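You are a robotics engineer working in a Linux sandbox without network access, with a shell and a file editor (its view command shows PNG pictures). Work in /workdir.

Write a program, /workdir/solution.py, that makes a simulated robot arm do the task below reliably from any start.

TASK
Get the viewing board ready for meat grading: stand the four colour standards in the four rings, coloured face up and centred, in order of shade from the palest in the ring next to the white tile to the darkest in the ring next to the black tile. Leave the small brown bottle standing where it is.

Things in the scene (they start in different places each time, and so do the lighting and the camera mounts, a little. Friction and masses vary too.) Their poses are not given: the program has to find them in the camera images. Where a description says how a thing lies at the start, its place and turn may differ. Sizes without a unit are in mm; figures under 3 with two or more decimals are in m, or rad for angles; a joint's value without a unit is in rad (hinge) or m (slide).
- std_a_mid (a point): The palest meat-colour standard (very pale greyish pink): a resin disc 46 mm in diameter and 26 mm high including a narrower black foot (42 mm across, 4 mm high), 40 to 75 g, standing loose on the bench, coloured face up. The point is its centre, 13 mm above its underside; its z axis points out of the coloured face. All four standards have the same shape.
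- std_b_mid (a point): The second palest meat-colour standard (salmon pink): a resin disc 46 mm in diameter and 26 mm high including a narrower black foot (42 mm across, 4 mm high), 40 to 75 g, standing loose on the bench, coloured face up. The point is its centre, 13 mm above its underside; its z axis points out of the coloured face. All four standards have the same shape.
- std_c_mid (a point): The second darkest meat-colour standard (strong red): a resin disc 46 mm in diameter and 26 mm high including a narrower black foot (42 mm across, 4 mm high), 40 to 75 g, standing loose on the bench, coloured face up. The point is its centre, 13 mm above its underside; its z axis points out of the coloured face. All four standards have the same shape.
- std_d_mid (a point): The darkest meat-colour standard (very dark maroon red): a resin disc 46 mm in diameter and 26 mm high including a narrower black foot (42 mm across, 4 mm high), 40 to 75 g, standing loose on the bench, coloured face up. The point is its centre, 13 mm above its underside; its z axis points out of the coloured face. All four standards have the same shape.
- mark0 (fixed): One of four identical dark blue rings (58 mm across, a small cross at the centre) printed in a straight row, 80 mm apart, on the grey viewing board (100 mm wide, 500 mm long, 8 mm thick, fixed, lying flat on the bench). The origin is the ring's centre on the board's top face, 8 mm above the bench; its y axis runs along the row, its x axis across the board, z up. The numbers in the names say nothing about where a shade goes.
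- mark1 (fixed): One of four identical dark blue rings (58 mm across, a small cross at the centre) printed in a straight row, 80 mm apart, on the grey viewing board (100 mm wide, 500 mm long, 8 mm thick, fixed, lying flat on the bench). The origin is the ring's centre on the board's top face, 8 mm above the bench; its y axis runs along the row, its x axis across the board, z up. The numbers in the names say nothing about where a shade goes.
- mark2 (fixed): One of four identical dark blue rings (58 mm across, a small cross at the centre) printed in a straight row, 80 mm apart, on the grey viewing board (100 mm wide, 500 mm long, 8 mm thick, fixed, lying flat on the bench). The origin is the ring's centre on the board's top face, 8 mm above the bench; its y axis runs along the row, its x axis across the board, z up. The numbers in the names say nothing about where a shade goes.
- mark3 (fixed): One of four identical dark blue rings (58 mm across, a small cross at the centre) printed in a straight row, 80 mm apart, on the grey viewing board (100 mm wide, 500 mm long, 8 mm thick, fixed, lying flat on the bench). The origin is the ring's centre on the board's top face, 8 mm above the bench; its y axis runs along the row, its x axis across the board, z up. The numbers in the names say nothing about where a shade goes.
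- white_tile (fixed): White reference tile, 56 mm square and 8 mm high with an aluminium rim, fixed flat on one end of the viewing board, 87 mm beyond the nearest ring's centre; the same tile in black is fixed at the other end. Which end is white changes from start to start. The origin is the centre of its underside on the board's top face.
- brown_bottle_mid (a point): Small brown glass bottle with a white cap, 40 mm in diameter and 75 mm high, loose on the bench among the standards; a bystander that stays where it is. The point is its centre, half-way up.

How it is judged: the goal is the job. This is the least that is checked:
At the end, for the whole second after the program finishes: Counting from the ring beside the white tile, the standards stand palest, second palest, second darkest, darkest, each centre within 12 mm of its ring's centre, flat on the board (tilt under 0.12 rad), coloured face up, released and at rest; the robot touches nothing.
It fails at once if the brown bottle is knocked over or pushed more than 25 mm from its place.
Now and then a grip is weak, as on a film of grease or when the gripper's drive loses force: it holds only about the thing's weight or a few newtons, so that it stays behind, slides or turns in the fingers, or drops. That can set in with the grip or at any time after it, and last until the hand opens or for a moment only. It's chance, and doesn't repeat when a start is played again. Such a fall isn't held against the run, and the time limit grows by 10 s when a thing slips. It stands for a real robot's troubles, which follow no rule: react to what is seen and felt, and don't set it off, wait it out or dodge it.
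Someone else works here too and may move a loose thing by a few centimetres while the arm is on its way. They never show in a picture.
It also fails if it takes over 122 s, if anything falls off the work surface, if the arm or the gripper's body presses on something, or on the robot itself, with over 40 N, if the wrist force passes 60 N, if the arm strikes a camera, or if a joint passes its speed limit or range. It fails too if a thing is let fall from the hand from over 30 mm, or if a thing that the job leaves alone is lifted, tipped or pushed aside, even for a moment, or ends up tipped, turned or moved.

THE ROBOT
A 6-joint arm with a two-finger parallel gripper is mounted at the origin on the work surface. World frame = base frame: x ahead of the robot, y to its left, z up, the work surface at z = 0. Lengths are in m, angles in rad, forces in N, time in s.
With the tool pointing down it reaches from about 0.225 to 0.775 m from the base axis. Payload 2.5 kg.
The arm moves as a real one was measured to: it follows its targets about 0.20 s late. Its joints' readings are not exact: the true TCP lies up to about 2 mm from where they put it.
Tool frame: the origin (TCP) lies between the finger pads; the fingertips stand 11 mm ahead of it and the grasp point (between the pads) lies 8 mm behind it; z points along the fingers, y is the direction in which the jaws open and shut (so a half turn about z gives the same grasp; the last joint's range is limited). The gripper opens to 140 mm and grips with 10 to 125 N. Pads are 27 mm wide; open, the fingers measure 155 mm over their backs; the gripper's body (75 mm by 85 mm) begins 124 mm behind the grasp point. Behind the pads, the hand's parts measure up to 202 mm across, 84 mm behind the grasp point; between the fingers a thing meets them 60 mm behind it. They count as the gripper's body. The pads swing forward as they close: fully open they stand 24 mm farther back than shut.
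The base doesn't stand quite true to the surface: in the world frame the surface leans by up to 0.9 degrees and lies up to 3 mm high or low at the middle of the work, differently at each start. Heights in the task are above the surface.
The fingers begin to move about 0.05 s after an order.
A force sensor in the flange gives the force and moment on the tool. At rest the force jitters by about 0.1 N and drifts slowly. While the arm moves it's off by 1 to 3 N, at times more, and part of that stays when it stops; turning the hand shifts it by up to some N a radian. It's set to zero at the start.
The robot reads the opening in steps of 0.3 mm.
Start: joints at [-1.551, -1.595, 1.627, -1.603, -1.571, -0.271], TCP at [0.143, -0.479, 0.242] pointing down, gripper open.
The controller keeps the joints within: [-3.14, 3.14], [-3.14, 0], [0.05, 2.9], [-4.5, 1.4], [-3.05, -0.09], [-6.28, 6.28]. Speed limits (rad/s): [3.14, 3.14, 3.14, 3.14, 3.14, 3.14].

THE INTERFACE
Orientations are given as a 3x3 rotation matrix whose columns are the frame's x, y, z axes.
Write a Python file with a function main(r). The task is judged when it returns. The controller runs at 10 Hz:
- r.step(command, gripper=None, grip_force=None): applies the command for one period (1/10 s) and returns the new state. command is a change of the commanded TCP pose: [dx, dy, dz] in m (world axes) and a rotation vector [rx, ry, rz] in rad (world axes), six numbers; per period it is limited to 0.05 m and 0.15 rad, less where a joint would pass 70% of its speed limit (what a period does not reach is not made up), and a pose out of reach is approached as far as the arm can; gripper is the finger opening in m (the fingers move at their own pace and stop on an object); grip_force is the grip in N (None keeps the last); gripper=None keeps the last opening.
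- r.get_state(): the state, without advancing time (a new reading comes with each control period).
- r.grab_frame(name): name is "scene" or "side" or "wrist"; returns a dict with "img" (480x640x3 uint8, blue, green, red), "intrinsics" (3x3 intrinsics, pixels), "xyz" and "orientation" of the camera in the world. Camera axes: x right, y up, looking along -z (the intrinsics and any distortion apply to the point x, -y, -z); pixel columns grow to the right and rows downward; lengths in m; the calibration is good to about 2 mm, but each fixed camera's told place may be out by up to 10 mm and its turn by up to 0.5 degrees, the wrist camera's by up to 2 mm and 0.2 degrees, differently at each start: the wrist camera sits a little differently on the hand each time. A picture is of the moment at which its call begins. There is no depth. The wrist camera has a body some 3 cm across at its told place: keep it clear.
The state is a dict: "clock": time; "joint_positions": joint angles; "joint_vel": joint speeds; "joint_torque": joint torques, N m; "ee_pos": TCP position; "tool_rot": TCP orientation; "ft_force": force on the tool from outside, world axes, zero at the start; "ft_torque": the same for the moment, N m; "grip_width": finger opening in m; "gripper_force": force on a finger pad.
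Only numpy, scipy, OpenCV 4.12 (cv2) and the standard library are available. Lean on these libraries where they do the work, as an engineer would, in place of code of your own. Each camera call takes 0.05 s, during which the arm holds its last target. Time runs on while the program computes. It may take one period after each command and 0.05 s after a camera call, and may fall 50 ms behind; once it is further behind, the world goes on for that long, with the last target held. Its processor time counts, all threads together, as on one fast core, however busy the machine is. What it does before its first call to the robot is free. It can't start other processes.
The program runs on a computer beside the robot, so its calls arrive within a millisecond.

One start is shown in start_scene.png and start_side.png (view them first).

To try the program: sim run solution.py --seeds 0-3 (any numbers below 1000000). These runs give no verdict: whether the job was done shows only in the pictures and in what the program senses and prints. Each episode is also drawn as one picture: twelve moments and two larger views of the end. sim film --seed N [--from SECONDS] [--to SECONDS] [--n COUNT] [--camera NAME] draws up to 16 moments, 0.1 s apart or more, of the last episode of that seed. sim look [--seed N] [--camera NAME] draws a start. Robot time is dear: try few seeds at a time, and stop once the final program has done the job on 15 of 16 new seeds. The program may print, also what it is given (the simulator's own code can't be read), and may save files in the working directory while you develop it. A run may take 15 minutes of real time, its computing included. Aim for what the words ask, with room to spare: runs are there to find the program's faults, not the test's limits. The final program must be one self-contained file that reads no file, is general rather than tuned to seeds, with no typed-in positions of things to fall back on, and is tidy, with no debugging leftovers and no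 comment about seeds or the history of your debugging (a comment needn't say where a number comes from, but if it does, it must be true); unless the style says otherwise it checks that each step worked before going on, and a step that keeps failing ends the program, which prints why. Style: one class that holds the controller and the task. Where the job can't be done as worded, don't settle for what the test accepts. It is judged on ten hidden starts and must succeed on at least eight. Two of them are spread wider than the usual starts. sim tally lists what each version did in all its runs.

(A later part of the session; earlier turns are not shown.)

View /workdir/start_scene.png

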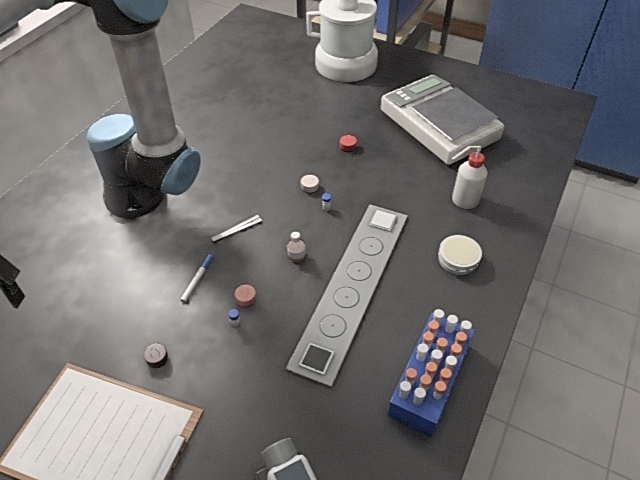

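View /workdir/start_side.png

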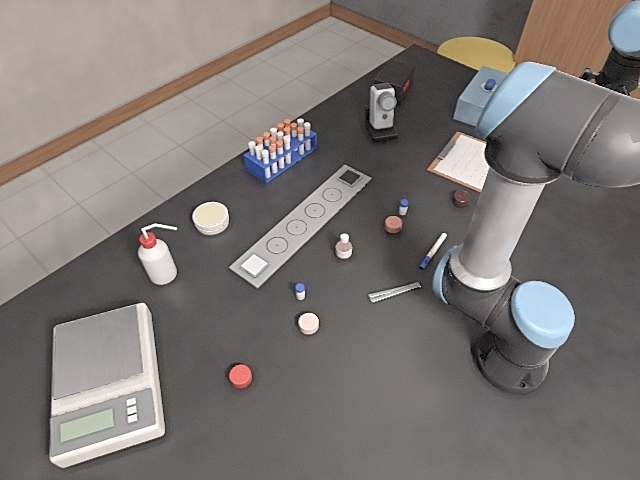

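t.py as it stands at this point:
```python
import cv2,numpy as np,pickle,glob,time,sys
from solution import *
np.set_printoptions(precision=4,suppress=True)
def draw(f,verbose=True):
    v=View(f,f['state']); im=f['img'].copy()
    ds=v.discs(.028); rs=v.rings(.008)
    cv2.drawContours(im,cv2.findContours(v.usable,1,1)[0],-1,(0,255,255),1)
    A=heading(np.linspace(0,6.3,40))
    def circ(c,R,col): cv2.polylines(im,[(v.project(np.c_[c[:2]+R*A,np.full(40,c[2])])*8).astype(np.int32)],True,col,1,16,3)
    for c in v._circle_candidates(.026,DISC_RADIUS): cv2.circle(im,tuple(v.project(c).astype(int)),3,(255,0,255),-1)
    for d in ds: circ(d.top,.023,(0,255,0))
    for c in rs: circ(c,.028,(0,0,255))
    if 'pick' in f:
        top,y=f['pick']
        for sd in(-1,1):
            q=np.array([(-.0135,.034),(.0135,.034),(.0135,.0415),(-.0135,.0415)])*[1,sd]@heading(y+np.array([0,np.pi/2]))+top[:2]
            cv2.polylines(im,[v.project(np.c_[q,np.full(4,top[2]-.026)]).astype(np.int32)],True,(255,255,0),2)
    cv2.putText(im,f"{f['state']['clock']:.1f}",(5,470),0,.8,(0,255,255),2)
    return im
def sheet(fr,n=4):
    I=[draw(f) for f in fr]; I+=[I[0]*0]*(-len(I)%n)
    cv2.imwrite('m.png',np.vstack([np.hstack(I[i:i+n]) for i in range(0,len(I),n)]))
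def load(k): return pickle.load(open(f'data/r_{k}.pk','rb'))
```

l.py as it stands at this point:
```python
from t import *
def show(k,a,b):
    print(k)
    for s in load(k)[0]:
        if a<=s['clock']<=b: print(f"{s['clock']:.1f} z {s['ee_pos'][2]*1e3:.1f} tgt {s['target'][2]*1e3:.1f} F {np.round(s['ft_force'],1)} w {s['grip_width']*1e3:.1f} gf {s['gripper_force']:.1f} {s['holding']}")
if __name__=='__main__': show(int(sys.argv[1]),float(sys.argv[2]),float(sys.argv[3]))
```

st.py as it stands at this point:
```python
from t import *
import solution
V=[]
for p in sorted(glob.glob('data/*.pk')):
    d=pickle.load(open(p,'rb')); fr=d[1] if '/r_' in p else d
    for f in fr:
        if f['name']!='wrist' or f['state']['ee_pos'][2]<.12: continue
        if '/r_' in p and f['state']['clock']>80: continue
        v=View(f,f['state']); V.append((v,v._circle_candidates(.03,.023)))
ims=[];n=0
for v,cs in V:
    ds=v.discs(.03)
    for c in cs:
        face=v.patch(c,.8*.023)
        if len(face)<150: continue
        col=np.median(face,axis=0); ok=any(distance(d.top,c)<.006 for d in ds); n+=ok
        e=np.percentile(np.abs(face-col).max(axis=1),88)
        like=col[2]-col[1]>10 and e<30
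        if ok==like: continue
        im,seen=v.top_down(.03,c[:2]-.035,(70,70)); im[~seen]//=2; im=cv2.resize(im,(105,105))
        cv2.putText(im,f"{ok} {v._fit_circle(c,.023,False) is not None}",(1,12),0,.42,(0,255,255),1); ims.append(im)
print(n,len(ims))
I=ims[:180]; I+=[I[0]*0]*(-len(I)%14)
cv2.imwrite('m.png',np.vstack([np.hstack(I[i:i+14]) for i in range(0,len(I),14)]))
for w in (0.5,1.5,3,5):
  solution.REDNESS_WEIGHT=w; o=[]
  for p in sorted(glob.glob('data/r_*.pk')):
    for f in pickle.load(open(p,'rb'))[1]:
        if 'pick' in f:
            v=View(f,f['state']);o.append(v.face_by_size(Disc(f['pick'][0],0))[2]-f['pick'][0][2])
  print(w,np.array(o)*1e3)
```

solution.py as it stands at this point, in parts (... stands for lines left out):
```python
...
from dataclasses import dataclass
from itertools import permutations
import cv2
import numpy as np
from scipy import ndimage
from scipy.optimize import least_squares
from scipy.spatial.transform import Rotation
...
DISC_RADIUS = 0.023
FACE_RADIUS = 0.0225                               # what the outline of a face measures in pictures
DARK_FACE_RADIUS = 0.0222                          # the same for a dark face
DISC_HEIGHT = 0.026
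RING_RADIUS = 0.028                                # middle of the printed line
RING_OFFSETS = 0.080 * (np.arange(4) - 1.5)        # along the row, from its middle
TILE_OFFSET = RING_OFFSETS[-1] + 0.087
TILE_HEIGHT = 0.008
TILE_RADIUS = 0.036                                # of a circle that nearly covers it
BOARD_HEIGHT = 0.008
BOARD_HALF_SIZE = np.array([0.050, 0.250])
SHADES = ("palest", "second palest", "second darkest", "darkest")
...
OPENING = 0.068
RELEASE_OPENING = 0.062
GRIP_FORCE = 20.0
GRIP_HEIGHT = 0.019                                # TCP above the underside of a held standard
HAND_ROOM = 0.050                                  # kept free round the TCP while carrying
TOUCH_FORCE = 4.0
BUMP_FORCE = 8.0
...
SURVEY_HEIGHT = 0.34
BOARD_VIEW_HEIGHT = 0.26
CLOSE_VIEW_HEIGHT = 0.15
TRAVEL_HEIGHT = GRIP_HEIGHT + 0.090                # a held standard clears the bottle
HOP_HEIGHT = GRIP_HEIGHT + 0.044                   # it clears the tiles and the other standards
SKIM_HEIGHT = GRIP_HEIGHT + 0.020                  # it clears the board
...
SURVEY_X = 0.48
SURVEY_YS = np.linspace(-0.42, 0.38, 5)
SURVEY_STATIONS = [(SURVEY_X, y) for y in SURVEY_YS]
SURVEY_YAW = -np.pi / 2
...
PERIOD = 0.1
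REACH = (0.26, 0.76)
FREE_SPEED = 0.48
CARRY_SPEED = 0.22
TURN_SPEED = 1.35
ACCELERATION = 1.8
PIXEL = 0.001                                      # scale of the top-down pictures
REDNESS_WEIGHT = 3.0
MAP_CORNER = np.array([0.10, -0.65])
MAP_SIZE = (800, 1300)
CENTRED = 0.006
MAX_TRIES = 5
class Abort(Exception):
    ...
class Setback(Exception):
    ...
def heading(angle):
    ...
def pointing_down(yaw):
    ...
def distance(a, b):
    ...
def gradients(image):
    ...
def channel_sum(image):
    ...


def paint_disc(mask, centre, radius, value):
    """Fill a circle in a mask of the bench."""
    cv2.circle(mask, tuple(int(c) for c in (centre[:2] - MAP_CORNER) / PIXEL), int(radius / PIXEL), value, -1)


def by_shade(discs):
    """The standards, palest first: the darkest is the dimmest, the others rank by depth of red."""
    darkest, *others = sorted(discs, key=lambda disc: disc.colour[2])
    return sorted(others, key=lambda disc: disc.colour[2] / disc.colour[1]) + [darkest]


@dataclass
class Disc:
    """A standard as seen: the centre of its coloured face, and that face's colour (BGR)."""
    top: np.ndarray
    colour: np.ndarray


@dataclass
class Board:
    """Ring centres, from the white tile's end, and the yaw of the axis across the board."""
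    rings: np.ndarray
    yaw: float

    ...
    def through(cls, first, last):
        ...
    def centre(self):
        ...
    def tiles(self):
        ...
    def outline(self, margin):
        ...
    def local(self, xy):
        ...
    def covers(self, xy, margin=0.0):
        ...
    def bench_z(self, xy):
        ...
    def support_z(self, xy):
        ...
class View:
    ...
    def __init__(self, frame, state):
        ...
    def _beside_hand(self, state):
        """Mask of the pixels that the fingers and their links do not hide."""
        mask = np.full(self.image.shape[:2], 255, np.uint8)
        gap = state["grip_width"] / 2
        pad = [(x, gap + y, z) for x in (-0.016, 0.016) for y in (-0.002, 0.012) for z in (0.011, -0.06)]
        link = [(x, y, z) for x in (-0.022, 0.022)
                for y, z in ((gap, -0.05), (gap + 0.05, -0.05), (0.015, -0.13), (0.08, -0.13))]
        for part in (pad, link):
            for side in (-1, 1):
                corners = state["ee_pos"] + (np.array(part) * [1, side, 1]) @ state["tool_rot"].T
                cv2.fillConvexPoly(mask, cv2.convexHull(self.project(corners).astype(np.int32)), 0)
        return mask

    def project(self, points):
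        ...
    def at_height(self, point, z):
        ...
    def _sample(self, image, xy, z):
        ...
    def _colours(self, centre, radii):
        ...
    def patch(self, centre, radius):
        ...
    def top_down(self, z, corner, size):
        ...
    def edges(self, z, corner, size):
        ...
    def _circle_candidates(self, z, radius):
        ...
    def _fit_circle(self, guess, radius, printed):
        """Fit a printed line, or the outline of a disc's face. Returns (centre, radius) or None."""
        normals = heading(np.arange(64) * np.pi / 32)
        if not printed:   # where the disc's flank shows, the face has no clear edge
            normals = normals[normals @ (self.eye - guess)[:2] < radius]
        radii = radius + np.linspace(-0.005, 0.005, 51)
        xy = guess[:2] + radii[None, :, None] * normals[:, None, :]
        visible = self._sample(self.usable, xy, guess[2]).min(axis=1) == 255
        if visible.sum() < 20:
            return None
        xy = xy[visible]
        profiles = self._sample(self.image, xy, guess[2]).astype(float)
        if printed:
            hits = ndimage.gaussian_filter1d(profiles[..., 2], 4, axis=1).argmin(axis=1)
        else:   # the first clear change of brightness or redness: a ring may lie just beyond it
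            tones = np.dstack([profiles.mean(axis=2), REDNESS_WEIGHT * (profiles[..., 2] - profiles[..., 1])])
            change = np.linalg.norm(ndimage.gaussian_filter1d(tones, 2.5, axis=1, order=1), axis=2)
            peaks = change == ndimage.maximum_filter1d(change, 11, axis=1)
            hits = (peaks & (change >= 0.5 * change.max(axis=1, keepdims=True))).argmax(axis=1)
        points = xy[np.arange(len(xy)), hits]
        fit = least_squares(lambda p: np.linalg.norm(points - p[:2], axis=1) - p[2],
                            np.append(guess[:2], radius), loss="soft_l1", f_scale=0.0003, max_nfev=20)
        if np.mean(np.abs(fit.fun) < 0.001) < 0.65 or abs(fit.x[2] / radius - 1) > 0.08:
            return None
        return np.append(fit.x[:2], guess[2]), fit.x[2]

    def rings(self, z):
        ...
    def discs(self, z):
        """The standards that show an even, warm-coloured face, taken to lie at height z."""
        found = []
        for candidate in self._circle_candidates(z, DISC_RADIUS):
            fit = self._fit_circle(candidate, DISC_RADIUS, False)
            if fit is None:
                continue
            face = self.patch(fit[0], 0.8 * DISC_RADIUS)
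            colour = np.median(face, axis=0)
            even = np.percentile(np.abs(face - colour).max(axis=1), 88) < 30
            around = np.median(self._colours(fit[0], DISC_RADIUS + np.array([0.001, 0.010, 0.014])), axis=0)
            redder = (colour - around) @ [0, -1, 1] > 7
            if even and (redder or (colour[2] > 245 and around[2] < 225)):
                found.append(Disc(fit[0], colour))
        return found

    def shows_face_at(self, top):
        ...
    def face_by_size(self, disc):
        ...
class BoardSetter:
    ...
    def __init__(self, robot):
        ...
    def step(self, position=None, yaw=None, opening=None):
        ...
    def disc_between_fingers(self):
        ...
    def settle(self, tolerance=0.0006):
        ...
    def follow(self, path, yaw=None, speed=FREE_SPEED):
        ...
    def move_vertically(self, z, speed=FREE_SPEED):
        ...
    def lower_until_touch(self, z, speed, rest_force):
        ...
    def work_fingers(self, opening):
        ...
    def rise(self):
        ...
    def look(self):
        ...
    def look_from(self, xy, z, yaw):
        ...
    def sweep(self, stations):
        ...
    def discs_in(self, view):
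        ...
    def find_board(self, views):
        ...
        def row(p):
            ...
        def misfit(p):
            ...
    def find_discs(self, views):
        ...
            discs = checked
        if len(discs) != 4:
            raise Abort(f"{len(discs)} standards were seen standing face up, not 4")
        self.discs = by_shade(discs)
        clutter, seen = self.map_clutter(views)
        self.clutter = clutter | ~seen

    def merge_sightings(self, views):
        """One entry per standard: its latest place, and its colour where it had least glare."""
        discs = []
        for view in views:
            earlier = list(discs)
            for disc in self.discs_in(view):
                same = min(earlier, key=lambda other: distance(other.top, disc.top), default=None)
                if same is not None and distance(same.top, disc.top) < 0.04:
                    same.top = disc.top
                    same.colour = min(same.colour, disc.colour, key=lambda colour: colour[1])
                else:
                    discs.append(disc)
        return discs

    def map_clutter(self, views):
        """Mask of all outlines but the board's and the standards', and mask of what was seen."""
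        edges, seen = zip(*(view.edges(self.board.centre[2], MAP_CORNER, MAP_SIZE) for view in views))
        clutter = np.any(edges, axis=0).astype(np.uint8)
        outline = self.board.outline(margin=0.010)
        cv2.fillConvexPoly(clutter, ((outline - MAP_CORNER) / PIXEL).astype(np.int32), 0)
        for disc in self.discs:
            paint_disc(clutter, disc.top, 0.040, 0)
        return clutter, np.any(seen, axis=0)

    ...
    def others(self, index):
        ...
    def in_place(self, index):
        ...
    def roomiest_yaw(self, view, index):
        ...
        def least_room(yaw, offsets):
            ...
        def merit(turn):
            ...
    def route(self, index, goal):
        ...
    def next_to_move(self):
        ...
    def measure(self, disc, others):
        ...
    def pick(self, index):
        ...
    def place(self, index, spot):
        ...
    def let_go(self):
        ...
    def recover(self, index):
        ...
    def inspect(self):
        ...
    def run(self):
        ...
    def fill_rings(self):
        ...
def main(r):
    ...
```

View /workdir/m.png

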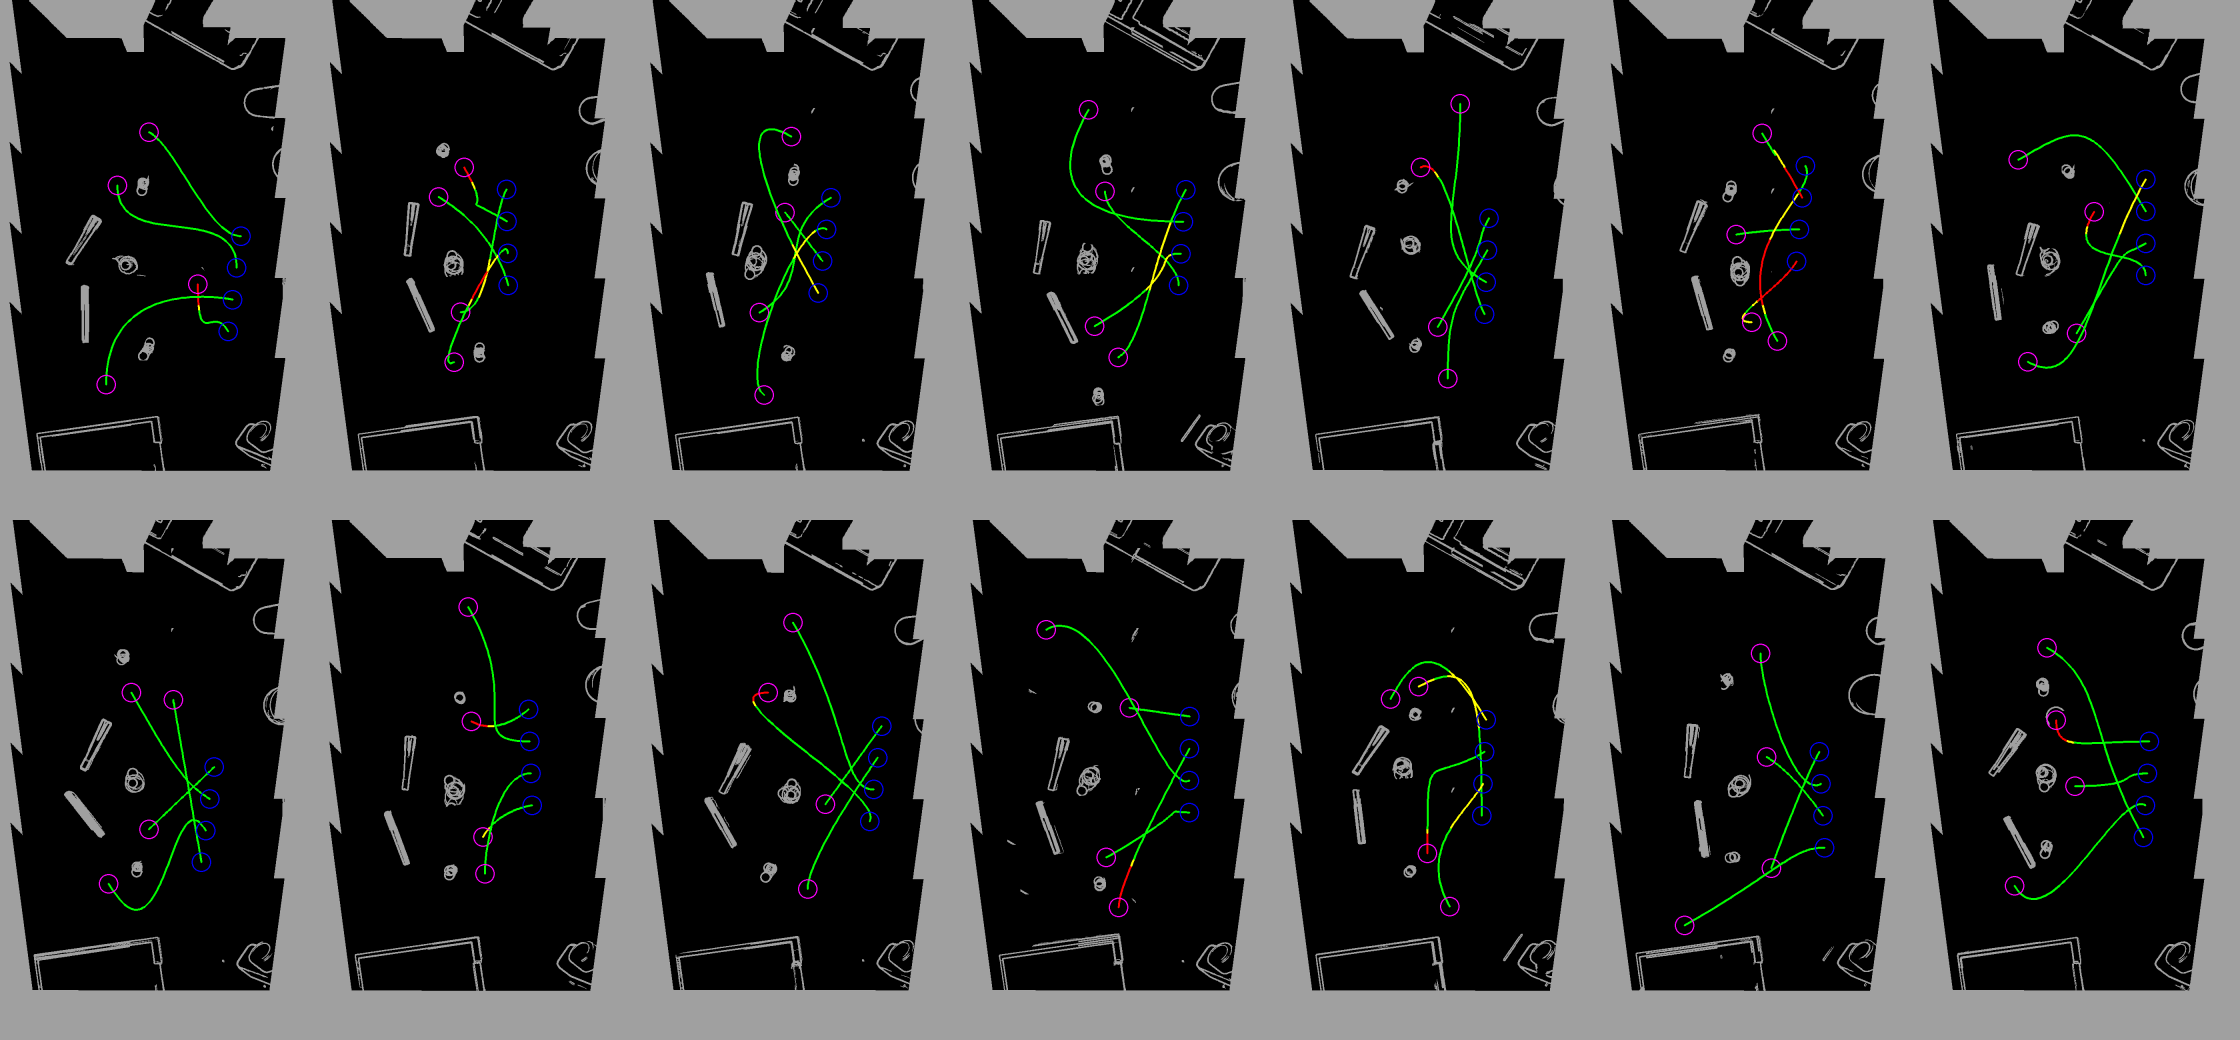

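```bash
cd /workdir; cat > r4.py <<'E'
from t import *
I=[]
for k in (871958,890057):
    log,fr,bd=load(k)
    b=BoardSetter.__new__(BoardSetter); b.board=Board(*bd)
    V=[View(f,f['state']) for f in fr[:5]]; b.find_discs(V)
    for f in fr[1:5]+[f for f in fr if 'pick' in f]:
        v=View(f,f['state']); c=b.map_clutter([v])[0]; r,cc=np.nonzero(c); im=f['img'].copy()
        cv2.drawContours(im,cv2.findContours(v.usable,1,1)[0],-1,(0,255,255),1)
        uv=v.project(np.c_[MAP_CORNER+PIXEL*np.c_[cc,r],np.full(len(r),b.board.centre[2])]).astype(int); im[uv[:,1],uv[:,0]]=(0,0,255); I.append(im)
cv2.imwrite('m.png',np.vstack([np.hstack(I[i:i+4]) for i in range(0,16,4)]))
E
python3 r4.py
```

View /workdir/m.png

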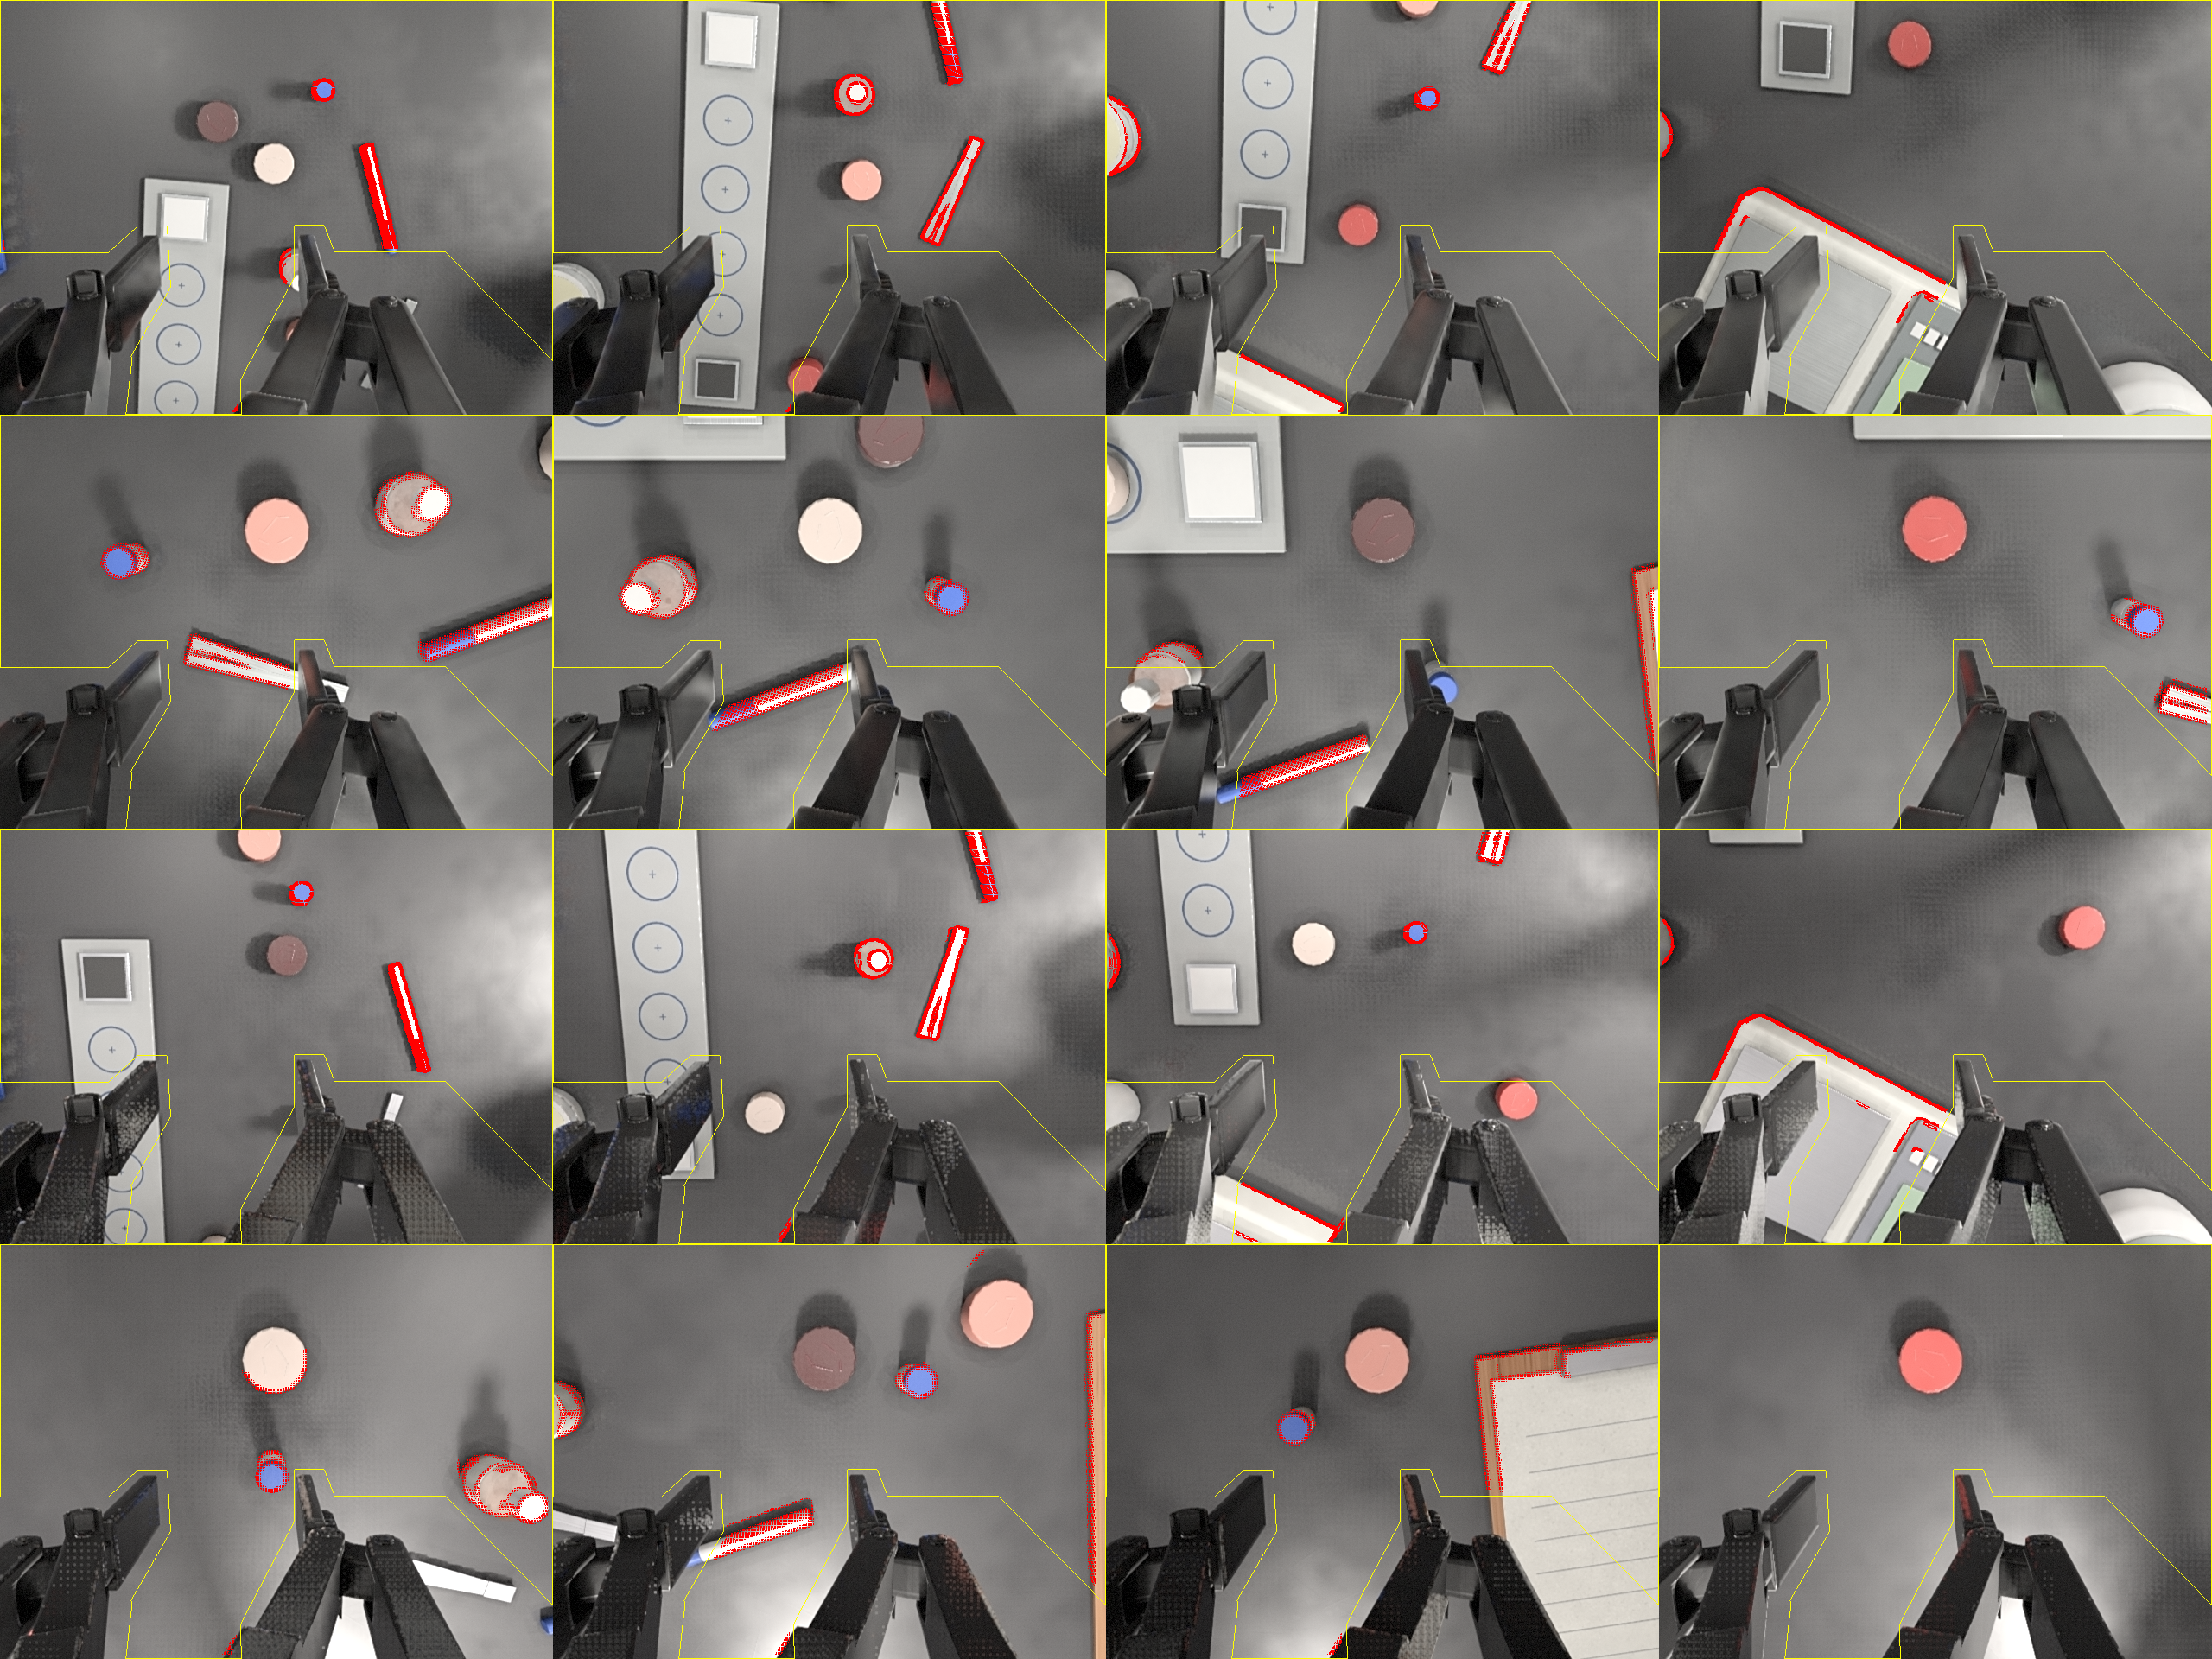

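```bash
cd /workdir; sed -i 's/(0.015, -0.13), (0.08, -0.13))\]/(0.004, -0.15), (0.08, -0.15))]/' solution.py
cat > inj.py <<'E'

_step=Dbg.step
def step(s,*a,**k):
    n=getattr(s,'n',0)
    if s.holding and n<3 and s.target[2]>s.board.bench_z(s.target)+.035 and abs(s.board.local(s.target[:2])[0])<(.085,.07,.10)[n] and s.state['clock']>getattr(s,'last',0)+20:
        s.n=n+1; s.last=s.state['clock']; k['opening']=.052; print('inject',s.state['clock'],s.target)
    _step(s,*a,**k)
Dbg.step=step
E
cat solution.py dbg_tail.py inj.py > dbg2.py; sim run dbg2.py --seeds 30-32
```

```text
seed 30: ran (72.55 s, 1.3 s of it while the program computed)
  peaks (forces smoothed over 0.04 s; joint_speed as a share of its limit): {'wrist_N': 17.26, 'joint_speed': 0.63}
  printed:
    key 875637
    t 10.3 rings [ 0.6608  0.0809  0.0081  0.6655 -0.1591  0.0086] colours [[207, 221, 239], [168, 184, 252], [112, 118, 228], [95, 98, 126]]
    t 12.3 top [ 0.4289 -0.0226  0.0258] size-plane -1.1 yaw 26 col [230. 245. 255.]  touch True dz 2.1
    inject 26.875 [0.5814 0.0481 0.0391]
    The darkest standard: it slipped out of the fingers. Trying again.
    t 30.5 top [0.5763 0.0442 0.0232] size-plane -5.9 yaw 1 col [108.  112.  141.5]  touch True dz -0.6
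    inject 48.2917 [ 0.603  -0.1233  0.0395]
    The second darkest standard: it slipped out of the fingers. Trying again.
    t 51.9 top [ 0.5882 -0.1319  0.026 ] size-plane -1.1 yaw 1 col [133. 141. 255.]  touch True dz 0.3
    t 61.3 top [0.4463 0.2249 0.0244] size-plane -2.6 yaw 1 col [188. 207. 255.]  touch True dz 2.5
    Done: the standards stand in order, 0.5, 1.1, 1.2, 1.6 mm from the rings' centres.
seed 31: ran (93.54 s, 1.74 s of it while the program computed)
  peaks (forces smoothed over 0.04 s; joint_speed as a share of its limit): {'wrist_N': 12.62, 'joint_speed': 0.63}; upsets: ['std_a was moved 18 mm at 11.3 s']
  printed:
    key 876644
    t 10.3 rings [ 0.6977  0.0791  0.0118  0.6932 -0.1609  0.0106] colours [[218, 231, 251], [178, 194, 255], [130, 137, 254], [128, 130, 163]]
    t 12.2 top [0.5815 0.0775 0.0299] size-plane 0.2 yaw -1 col [228. 242. 255.]  touch True dz 2.3
    inject 26.525 [0.6149 0.0698 0.0427]
    The second palest standard: it slipped out of the fingers. Trying again.
    t 30.2 top [0.6111 0.0807 0.0296] size-plane -0.4 yaw -1 col [169. 185. 254.]  touch False dz -6.0
    t 39.8 top [ 0.4667 -0.2481  0.0258] size-plane -4.8 yaw 24 col [ 92.  97. 200.]  touch True dz -2.8
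    inject 56.3417 [ 0.6394 -0.1663  0.0416]
    The darkest standard: it slipped out of the fingers. Trying again.
    t 66.9 rings [ 0.6977  0.0791  0.0118  0.6932 -0.1609  0.0106] colours [[212, 225, 245], [180, 197, 255], [124, 130, 254], [121, 124, 160]]
    The darkest standard: it is not where it was. Trying again.
    The darkest standard: it is not where it was. Trying again.
    inject 80.175 [ 0.6247 -0.1715  0.0416]
    The darkest standard: it slipped out of the fingers. Trying again.
    t 83.8 top [ 0.6208 -0.1717  0.0295] size-plane 1.9 yaw -1 col [114. 117. 152.]  touch True dz 2.1
    Done: the standards stand in order, 3.1, 2.3, 2.1, 2.1 mm from the rings' centres.
seed 32: ran (102.38 s, 1.78 s of it while the program computed)
  peaks (forces smoothed over 0.04 s; joint_speed as a share of its limit): {'wrist_N': 11.94, 'joint_speed': 0.61}
  printed:
    key 906876
    t 10.2 rings [ 0.6326 -0.0938  0.0105  0.6481  0.1457  0.0112] colours [[218, 232, 254], [178, 196, 255], [113, 120, 242], [84, 87, 111]]
    t 12.2 top [0.4617 0.1428 0.0283] size-plane -1.8 yaw 11 col [109. 116. 228.]  touch True dz 1.1
    The palest standard: it slipped out of the fingers. Trying again.
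    inject 35.3167 [ 0.5386 -0.2324  0.041 ]
    The palest standard: it slipped out of the fingers. Trying again.
    t 39.0 top [ 0.5372 -0.2179  0.0286] size-plane 1.0 yaw -4 col [201. 215. 235.]  touch True dz 1.1
    inject 56.6 [ 0.5605 -0.1275  0.0625]
    The darkest standard: it slipped out of the fingers. Trying again.
    t 67.0 rings [ 0.6326 -0.0938  0.0105  0.6481  0.1457  0.0112] colours [[146, 157, 173], [179, 196, 255], [88, 93, 193], [71, 73, 96]]
    inject 76.7 [0.6147 0.     0.0418]
    The second palest standard: it slipped out of the fingers. Trying again.
    t 80.3 top [0.6057 0.0029 0.036 ] size-plane -1.6 yaw -94 col [136. 151. 213.]  touch True dz -0.1
    t 90.7 top [ 0.5476 -0.1236  0.0263] size-plane -4.0 yaw -4 col [103. 106. 137.]  touch True dz -1.9
    Done: the standards stand in order, 2.4, 1.1, 0.8, 1.4 mm from the rings' centres.
seed 30 drawn, picture: /workdir/pics/film_35_30.png
seed 31 drawn, picture: /workdir/pics/film_35_31.png
seed 32 drawn, picture: /workdir/pics/film_35_32.png
3 run
```

```bash
cd /workdir; python3 -c "
from t import *
fr=[f for f in load(876644)[1] if 56<f['state']['clock']<59.5 or 67<f['state']['clock']<79]+[f for f in load(906876)[1] if 56<f['state']['clock']<59.5 or 76<f['state']['clock']<81 or 20<f['state']['clock']<32]
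sheet(fr)
for f in fr[:6]+fr[-7:]:
  v=View(f,f['state']);print(f['state']['clock'],[(c,v._fit_circle(c,.023,False) is not None) for c in v._circle_candidates(.032,.023) if distance(c,v.eye)<.05])
"; python3 l.py 906876 25.5 30 | awk 'NR%2'
```

View /workdir/m.png

```text
58.8417 [(array([ 0.6269, -0.1711,  0.032 ]), True), (array([ 0.6969, -0.1581,  0.032 ]), False)]
69.5583 [(array([ 0.695 , -0.0834,  0.032 ]), True)]
70.7083 [(array([ 0.6269, -0.1711,  0.032 ]), True)]
72.2583 []
73.5083 [(array([ 0.6269, -0.171 ,  0.032 ]), True)]
75.0583 []
23.95 []
28.4 [(array([ 0.3999, -0.218 ,  0.032 ]), True)]
29.55 [(array([ 0.4002, -0.2187,  0.032 ]), True)]
31.5667 []
59.0 [(array([ 0.5465, -0.1238,  0.032 ]), True)]
79.2 [(array([ 0.643 , -0.0149,  0.032 ]), False), (array([0.605 , 0.0031, 0.032 ]), True)]
80.35 [(array([ 0.6382, -0.0145,  0.032 ]), False), (array([0.6052, 0.0025, 0.032 ]), True)]
906876
25.6 z 23.2 tgt 35.4 F [ 1.9  0.8 -1.2] w 45.9 gf 1.8 True
25.8 z 38.7 tgt 62.3 F [ 2.1  0.1 -0.4] w 42.6 gf 0.0 True
26.0 z 61.6 tgt 72.6 F [0.8 0.7 0.1] w 10.0 gf 0.0 False
26.2 z 70.9 tgt 72.6 F [2.3 0.2 1. ] w 59.8 gf 0.0 False
26.4 z 72.3 tgt 72.6 F [ 2.2  0.2 -0.1] w 61.9 gf 0.0 False
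26.6 z 75.6 tgt 91.8 F [ 2.9  0.4 -0.6] w 61.9 gf 0.0 False
26.8 z 93.8 tgt 111.0 F [ 1.8 -0.1 -0.7] w 61.9 gf 0.0 False
27.0 z 107.8 tgt 111.0 F [2.3 0.3 0.3] w 61.9 gf 0.0 False
27.2 z 110.8 tgt 117.4 F [ 2.1  0.2 -0.2] w 68.0 gf 0.0 False
27.4 z 123.9 tgt 158.2 F [ 2.9  0.8 -1.3] w 68.0 gf 0.0 False
27.6 z 163.4 tgt 212.9 F [ 2.6 -0.9 -0.8] w 68.0 gf 0.0 False
27.8 z 213.7 tgt 253.6 F [1.3 1.5 0.7] w 68.0 gf 0.0 False
28.0 z 248.7 tgt 260.0 F [3.6 0.7 0.9] w 68.0 gf 0.0 False
28.2 z 258.3 tgt 260.0 F [ 2.4  1.4 -0.1] w 68.0 gf 0.0 False
28.4 z 259.8 tgt 260.0 F [ 2.2  0.7 -0.1] w 68.0 gf 0.0 False
28.6 z 256.8 tgt 238.6 F [2.6 0.6 0.9] w 68.0 gf 0.0 False
28.9 z 233.0 tgt 194.5 F [2.7 3.  0.6] w 68.0 gf 0.0 False
29.1 z 193.2 tgt 158.0 F [3.8 1.3 0.3] w 68.0 gf 0.0 False
29.2 z 162.4 tgt 152.0 F [ 3.   0.  -0.7] w 68.0 gf 0.0 False
29.4 z 153.6 tgt 152.0 F [2.8 1.  0.2] w 68.0 gf 0.0 False
29.8 z 152.0 tgt 149.0 F [3.1 1.  0.7] w 68.0 gf 0.0 False
30.0 z 146.3 tgt 131.5 F [3.  1.1 1. ] w 68.0 gf 0.0 False
```

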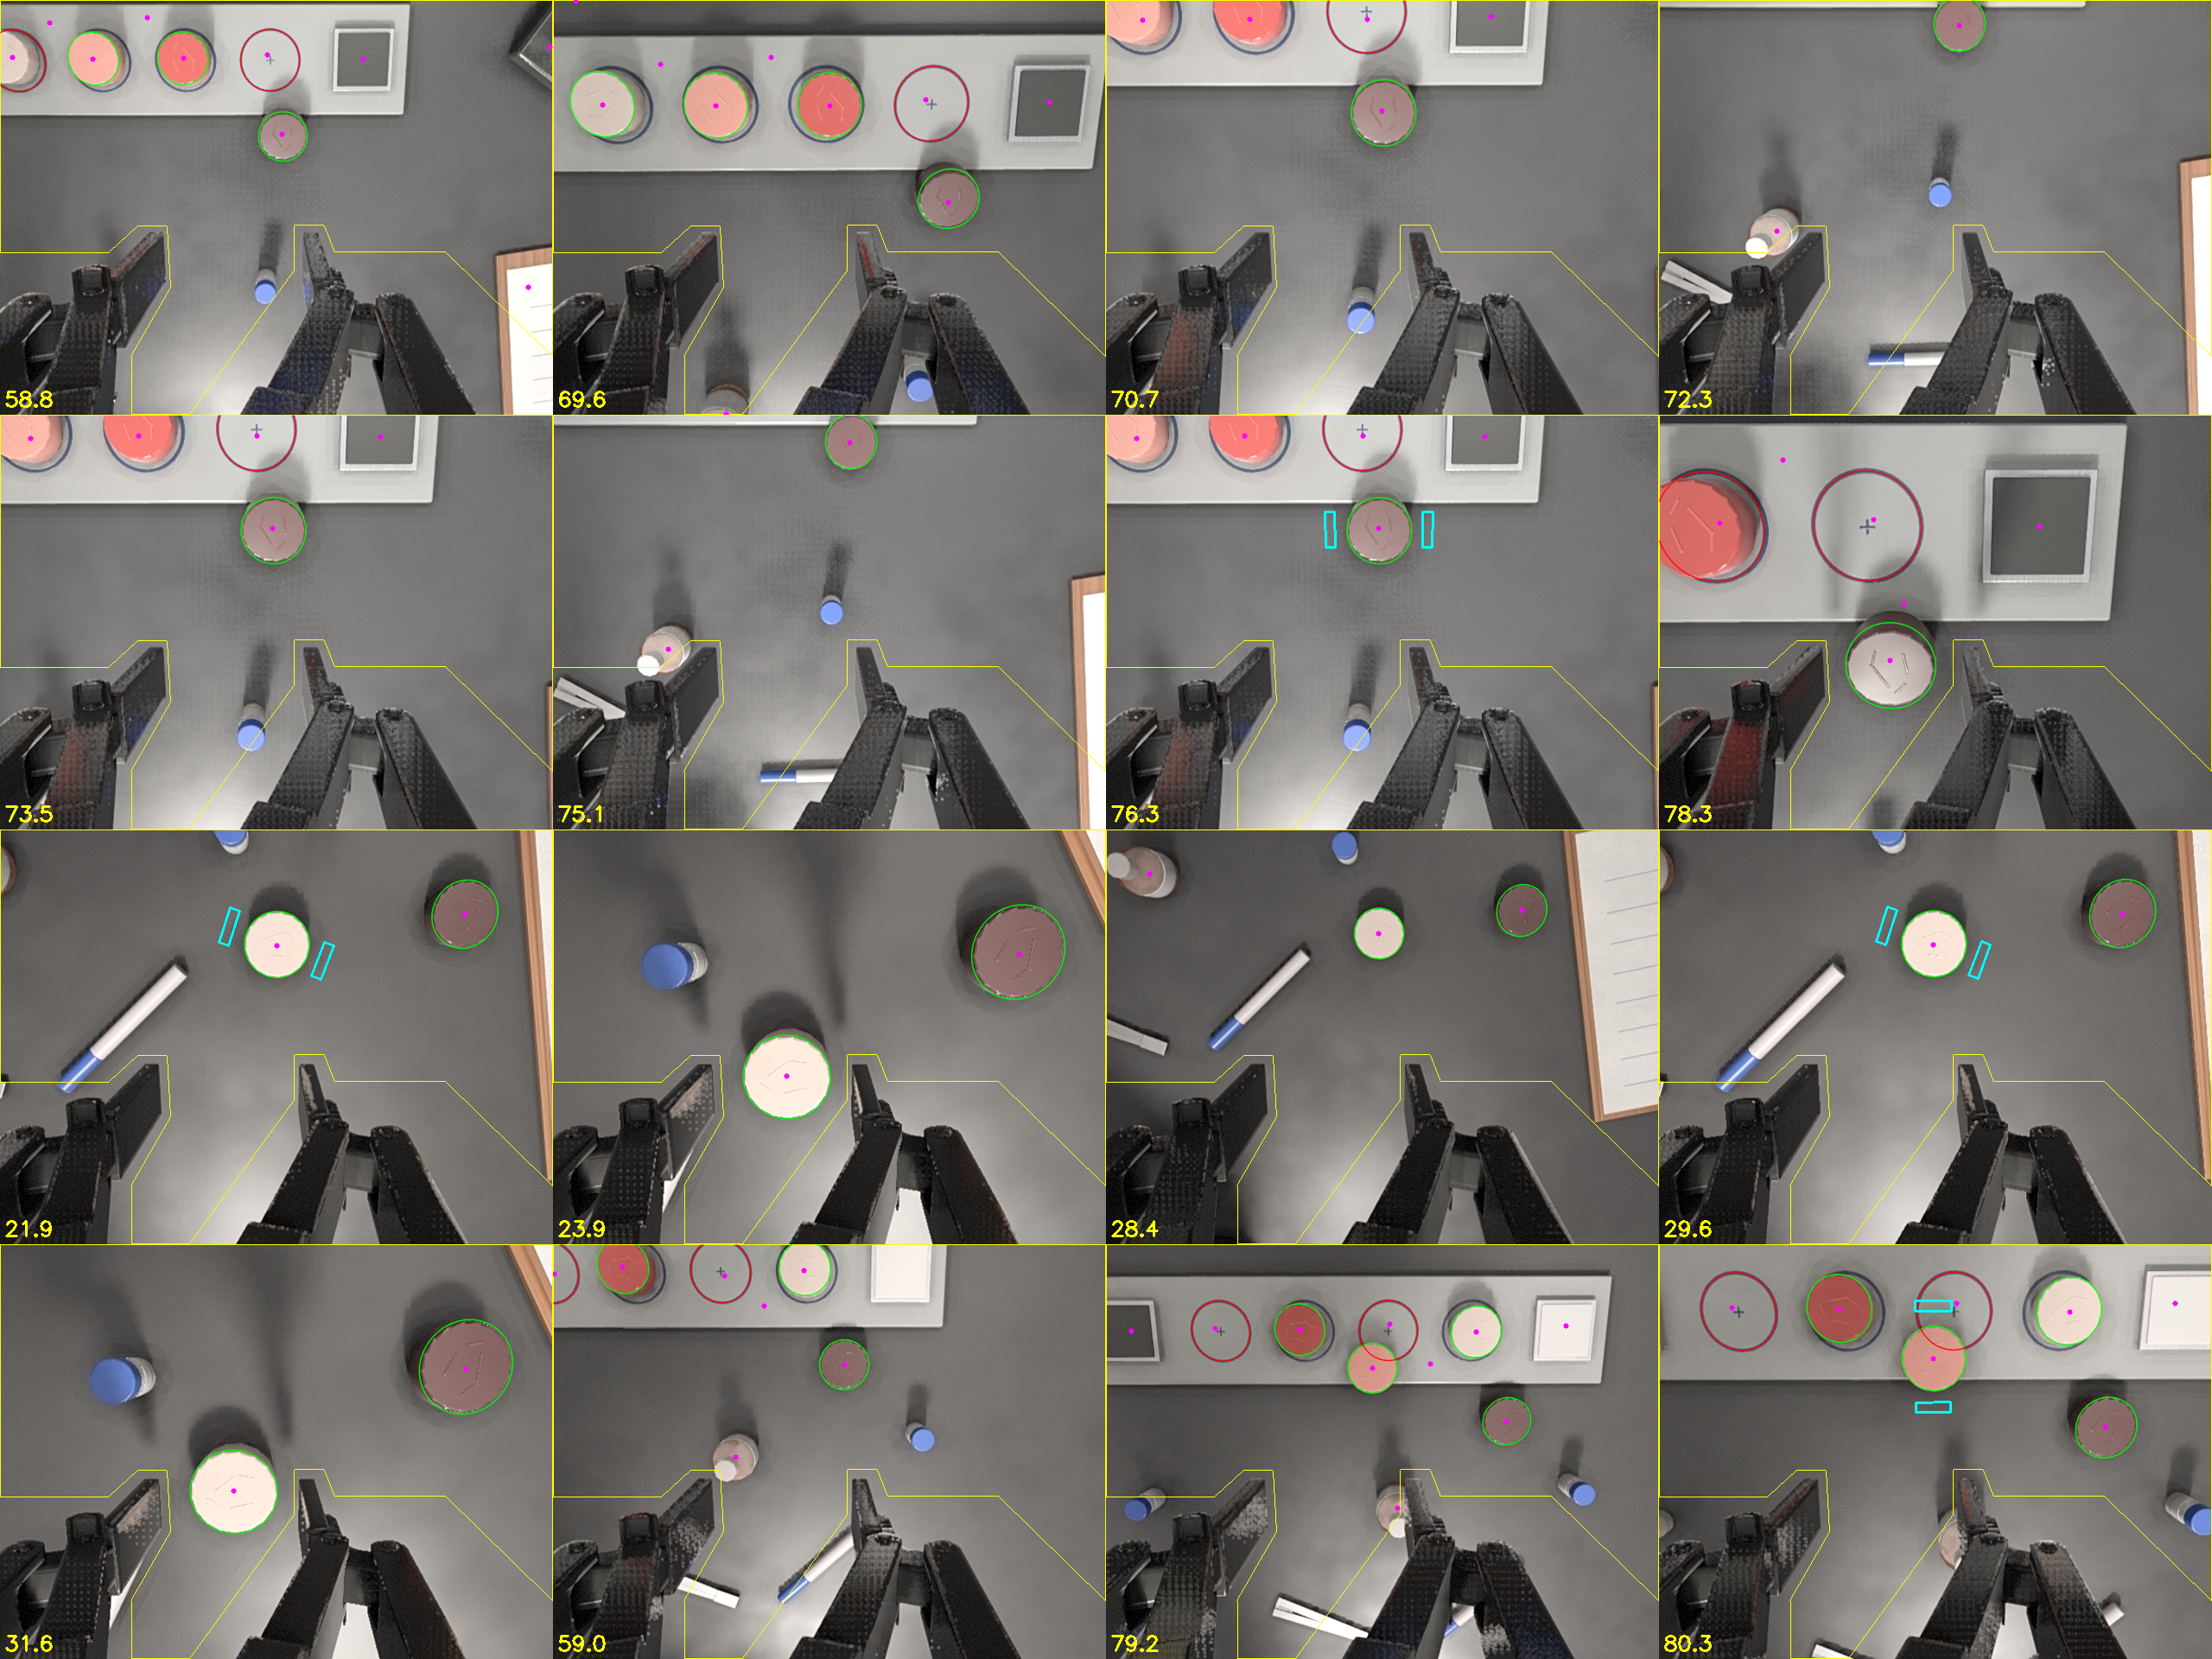

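```bash
cd /workdir; python3 - <<'E'
s=open('solution.py').read()
def rep(a,b):
    global s
    assert s.count(a)==1,a
    s=s.replace(a,b)
def cut(a,b,new):
    global s
    i=s.index(a);j=s.index(b,i); s=s[:i]+new+s[j:]
cut("def by_shade","@dataclass",'''def by_shade(discs):
    """The four standards, palest first, ranked in ways that glare and shadow hardly affect.

    The palest has the yellowest hue, the darkest has least red in it, and of the other two the
    darker is the more saturated.
    """
    blue, green, red = np.array([disc.colour for disc in discs]).T
    *rest, palest = np.argsort(np.arctan2(green - blue + 3, red - green))
    darkest, *rest = sorted(rest, key=lambda i: 2 * red[i] - green[i])
    return [discs[i] for i in (palest, *sorted(rest, key=lambda i: red[i] / green[i]), darkest)]


''')
cut("    def merge_sightings","    def map_clutter",'''    def merge_sightings(self, views):
        """One entry per standard: the sighting from most nearly above it."""
        sightings = [(distance(view.eye, disc.top), disc) for view in views for disc in self.discs_in(view)]
        discs = []
        for _, disc in sorted(sightings, key=lambda sighting: sighting[0]):
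            if all(distance(other.top, disc.top) > 0.04 for other in discs):
                discs.append(disc)
        return discs

''')
rep("abs(fit.x[2] / radius - 1) > 0.08","not 0.88 < fit.x[2] / radius < 1.07")
open('solution.py','w').write(s)
E
cat > st.py <<'E'
from t import *
import itertools
for k,T in ((876644,(58.8,70.7,73.5)),(906876,(59.0,))):
    log,fr,bd=load(k); b=BoardSetter.__new__(BoardSetter); b.board=Board(*bd)
    for f in fr:
        if any(abs(f['state']['clock']-t)<.06 for t in T):
            v=View(f,f['state']); print(k,[(d.top,v._fit_circle(d.top,.023,False)) for d in b.discs_in(v)])
C=[];ims=[];bad=0;tot=0
for p in sorted(glob.glob('data/r_*.pk')):
    log,fr,bd=pickle.load(open(p,'rb')); b=BoardSetter.__new__(BoardSetter); b.board=Board(*bd)
    V=[View(f,f['state']) for f in fr[:5]]; ds=b.merge_sightings(V)
    if len(ds)!=4: print(p,len(ds)); continue
    ds=by_shade(ds); cols=[[] for _ in ds]
    for f in fr:
        if f['state']['ee_pos'][2]<.12 : continue
        v=View(f,f['state'])
        for d in b.discs_in(v):
            i=[i for i in range(4) if min(distance(d.top,ds[i].top),distance(d.top,b.board.rings[i]))<.04]
            if len(i)==1: cols[i[0]].append(d.colour)
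            else: ims.append(v.top_down(d.top[2],d.top[:2]-.035,(70,70))[0])
    for c in itertools.product(*cols):
        D=[Disc(i,x) for i,x in enumerate(c)]; tot+=1; bad+=[d.top for d in by_shade(D)]!=[0,1,2,3]
    C.append(cols)
print('misranked',bad,'of',tot)
for i in range(4):
    a=np.vstack([c[i] for c in C]);B,G,R=a.T
    print(i,len(a),[ (round(x.min(),2),round(x.max(),2)) for x in (np.arctan2(G-B+3,R-G),2*R-G,R/G)])
ims+=[ims[0]*0]*(-len(ims)%16); cv2.imwrite('m.png',np.vstack([np.hstack(ims[i:i+16]) for i in range(0,len(ims),16)]))
E
python3 st.py
```

View /workdir/m.png

```text
876644 [(array([ 0.6243, -0.1713,  0.0286]), (array([ 0.6244, -0.1713,  0.0286]), np.float64(0.021391632316334962))), (array([ 0.6956, -0.0833,  0.037 ]), (array([ 0.6956, -0.0833,  0.037 ]), np.float64(0.022278976126833747))), (array([ 0.6971, -0.0037,  0.0374]), (array([ 0.697 , -0.0038,  0.0374]), np.float64(0.02258557788952602)))]
876644 [(array([ 0.6248, -0.1716,  0.0286]), (array([ 0.6248, -0.1716,  0.0286]), np.float64(0.021392999547701595)))]
876644 [(array([ 0.6248, -0.1716,  0.0286]), (array([ 0.6248, -0.1715,  0.0286]), np.float64(0.021416646116134797)))]
906876 [(array([ 0.6191, -0.1811,  0.0362]), None), (array([ 0.5472, -0.1231,  0.0284]), (array([ 0.5472, -0.1232,  0.0284]), np.float64(0.022003101082383226))), (array([ 0.6328, -0.0933,  0.0365]), (array([ 0.6328, -0.0933,  0.0365]), np.float64(0.022494143386565895))), (array([0.6449, 0.0657, 0.037 ]), (array([0.645 , 0.0657, 0.037 ]), np.float64(0.02248517343805853)))]
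data/r_903398.pk 5
misranked 384 of 154724
0 113 [(np.float64(0.27), np.float64(1.57)), (np.float64(189.0), np.float64(323.0)), (np.float64(1.0), np.float64(1.38))]
1 83 [(np.float64(0.25), np.float64(0.55)), (np.float64(274.0), np.float64(324.0)), (np.float64(1.15), np.float64(1.42))]
2 95 [(np.float64(0.07), np.float64(0.1)), (np.float64(247.0), np.float64(378.0)), (np.float64(1.68), np.float64(2.13))]
3 86 [(np.float64(0.12), np.float64(0.32)), (np.float64(116.0), np.float64(215.0)), (np.float64(1.16), np.float64(1.35))]
```

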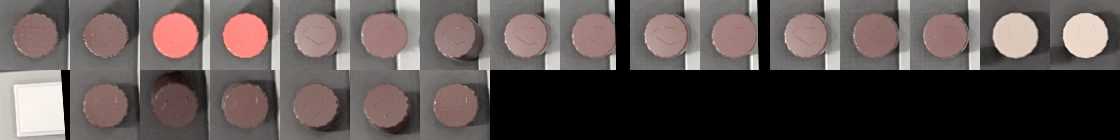

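```bash
cd /workdir; python3 - <<'E'
s=open('solution.py').read()
a='''            redder = (colour - around) @ [0, -1, 1] > 7
            if even and (redder or (colour[2] > 245 and around[2] < 225)):'''
assert a in s
s=s.replace(a,'''            warm = min(colour[2] - colour[0], (colour - around) @ [-1, 0, 1]) > 8
            if even and warm:''')
open('solution.py','w').write(s)
s=open('st.py').read()
s=s[:s.index("for k,T")]+s[s.index("C=[]"):]
s=s.replace("if len(i)==1: cols[i[0]].append(d.colour)","if len(i)==1:\n                cols[i[0]].append(d.colour)\n                if i[0]==0 and np.arctan2(d.colour[1]-d.colour[0]+3,d.colour[2]-d.colour[1])<.58: print(p,f['state']['clock'],d)")
s=s.replace("print(p,len(ds)); continue","print(p,ds); continue")
open('st.py','w').write(s)
E
python3 st.py
```

```text
data/r_876644.pk 29.025 Disc(top=array([0.6108, 0.0806, 0.0298]), colour=array([167., 183., 253.]))
data/r_876644.pk 30.175 Disc(top=array([0.6111, 0.0807, 0.0298]), colour=array([169., 185., 254.]))
misranked 384 of 233924
0 128 [(np.float64(0.27), np.float64(1.57)), (np.float64(189.0), np.float64(323.0)), (np.float64(1.0), np.float64(1.38))]
1 105 [(np.float64(0.24), np.float64(0.55)), (np.float64(274.0), np.float64(324.0)), (np.float64(1.15), np.float64(1.42))]
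2 111 [(np.float64(0.07), np.float64(0.1)), (np.float64(247.0), np.float64(378.0)), (np.float64(1.68), np.float64(2.13))]
3 101 [(np.float64(0.12), np.float64(0.32)), (np.float64(116.0), np.float64(215.0)), (np.float64(1.16), np.float64(1.35))]
```

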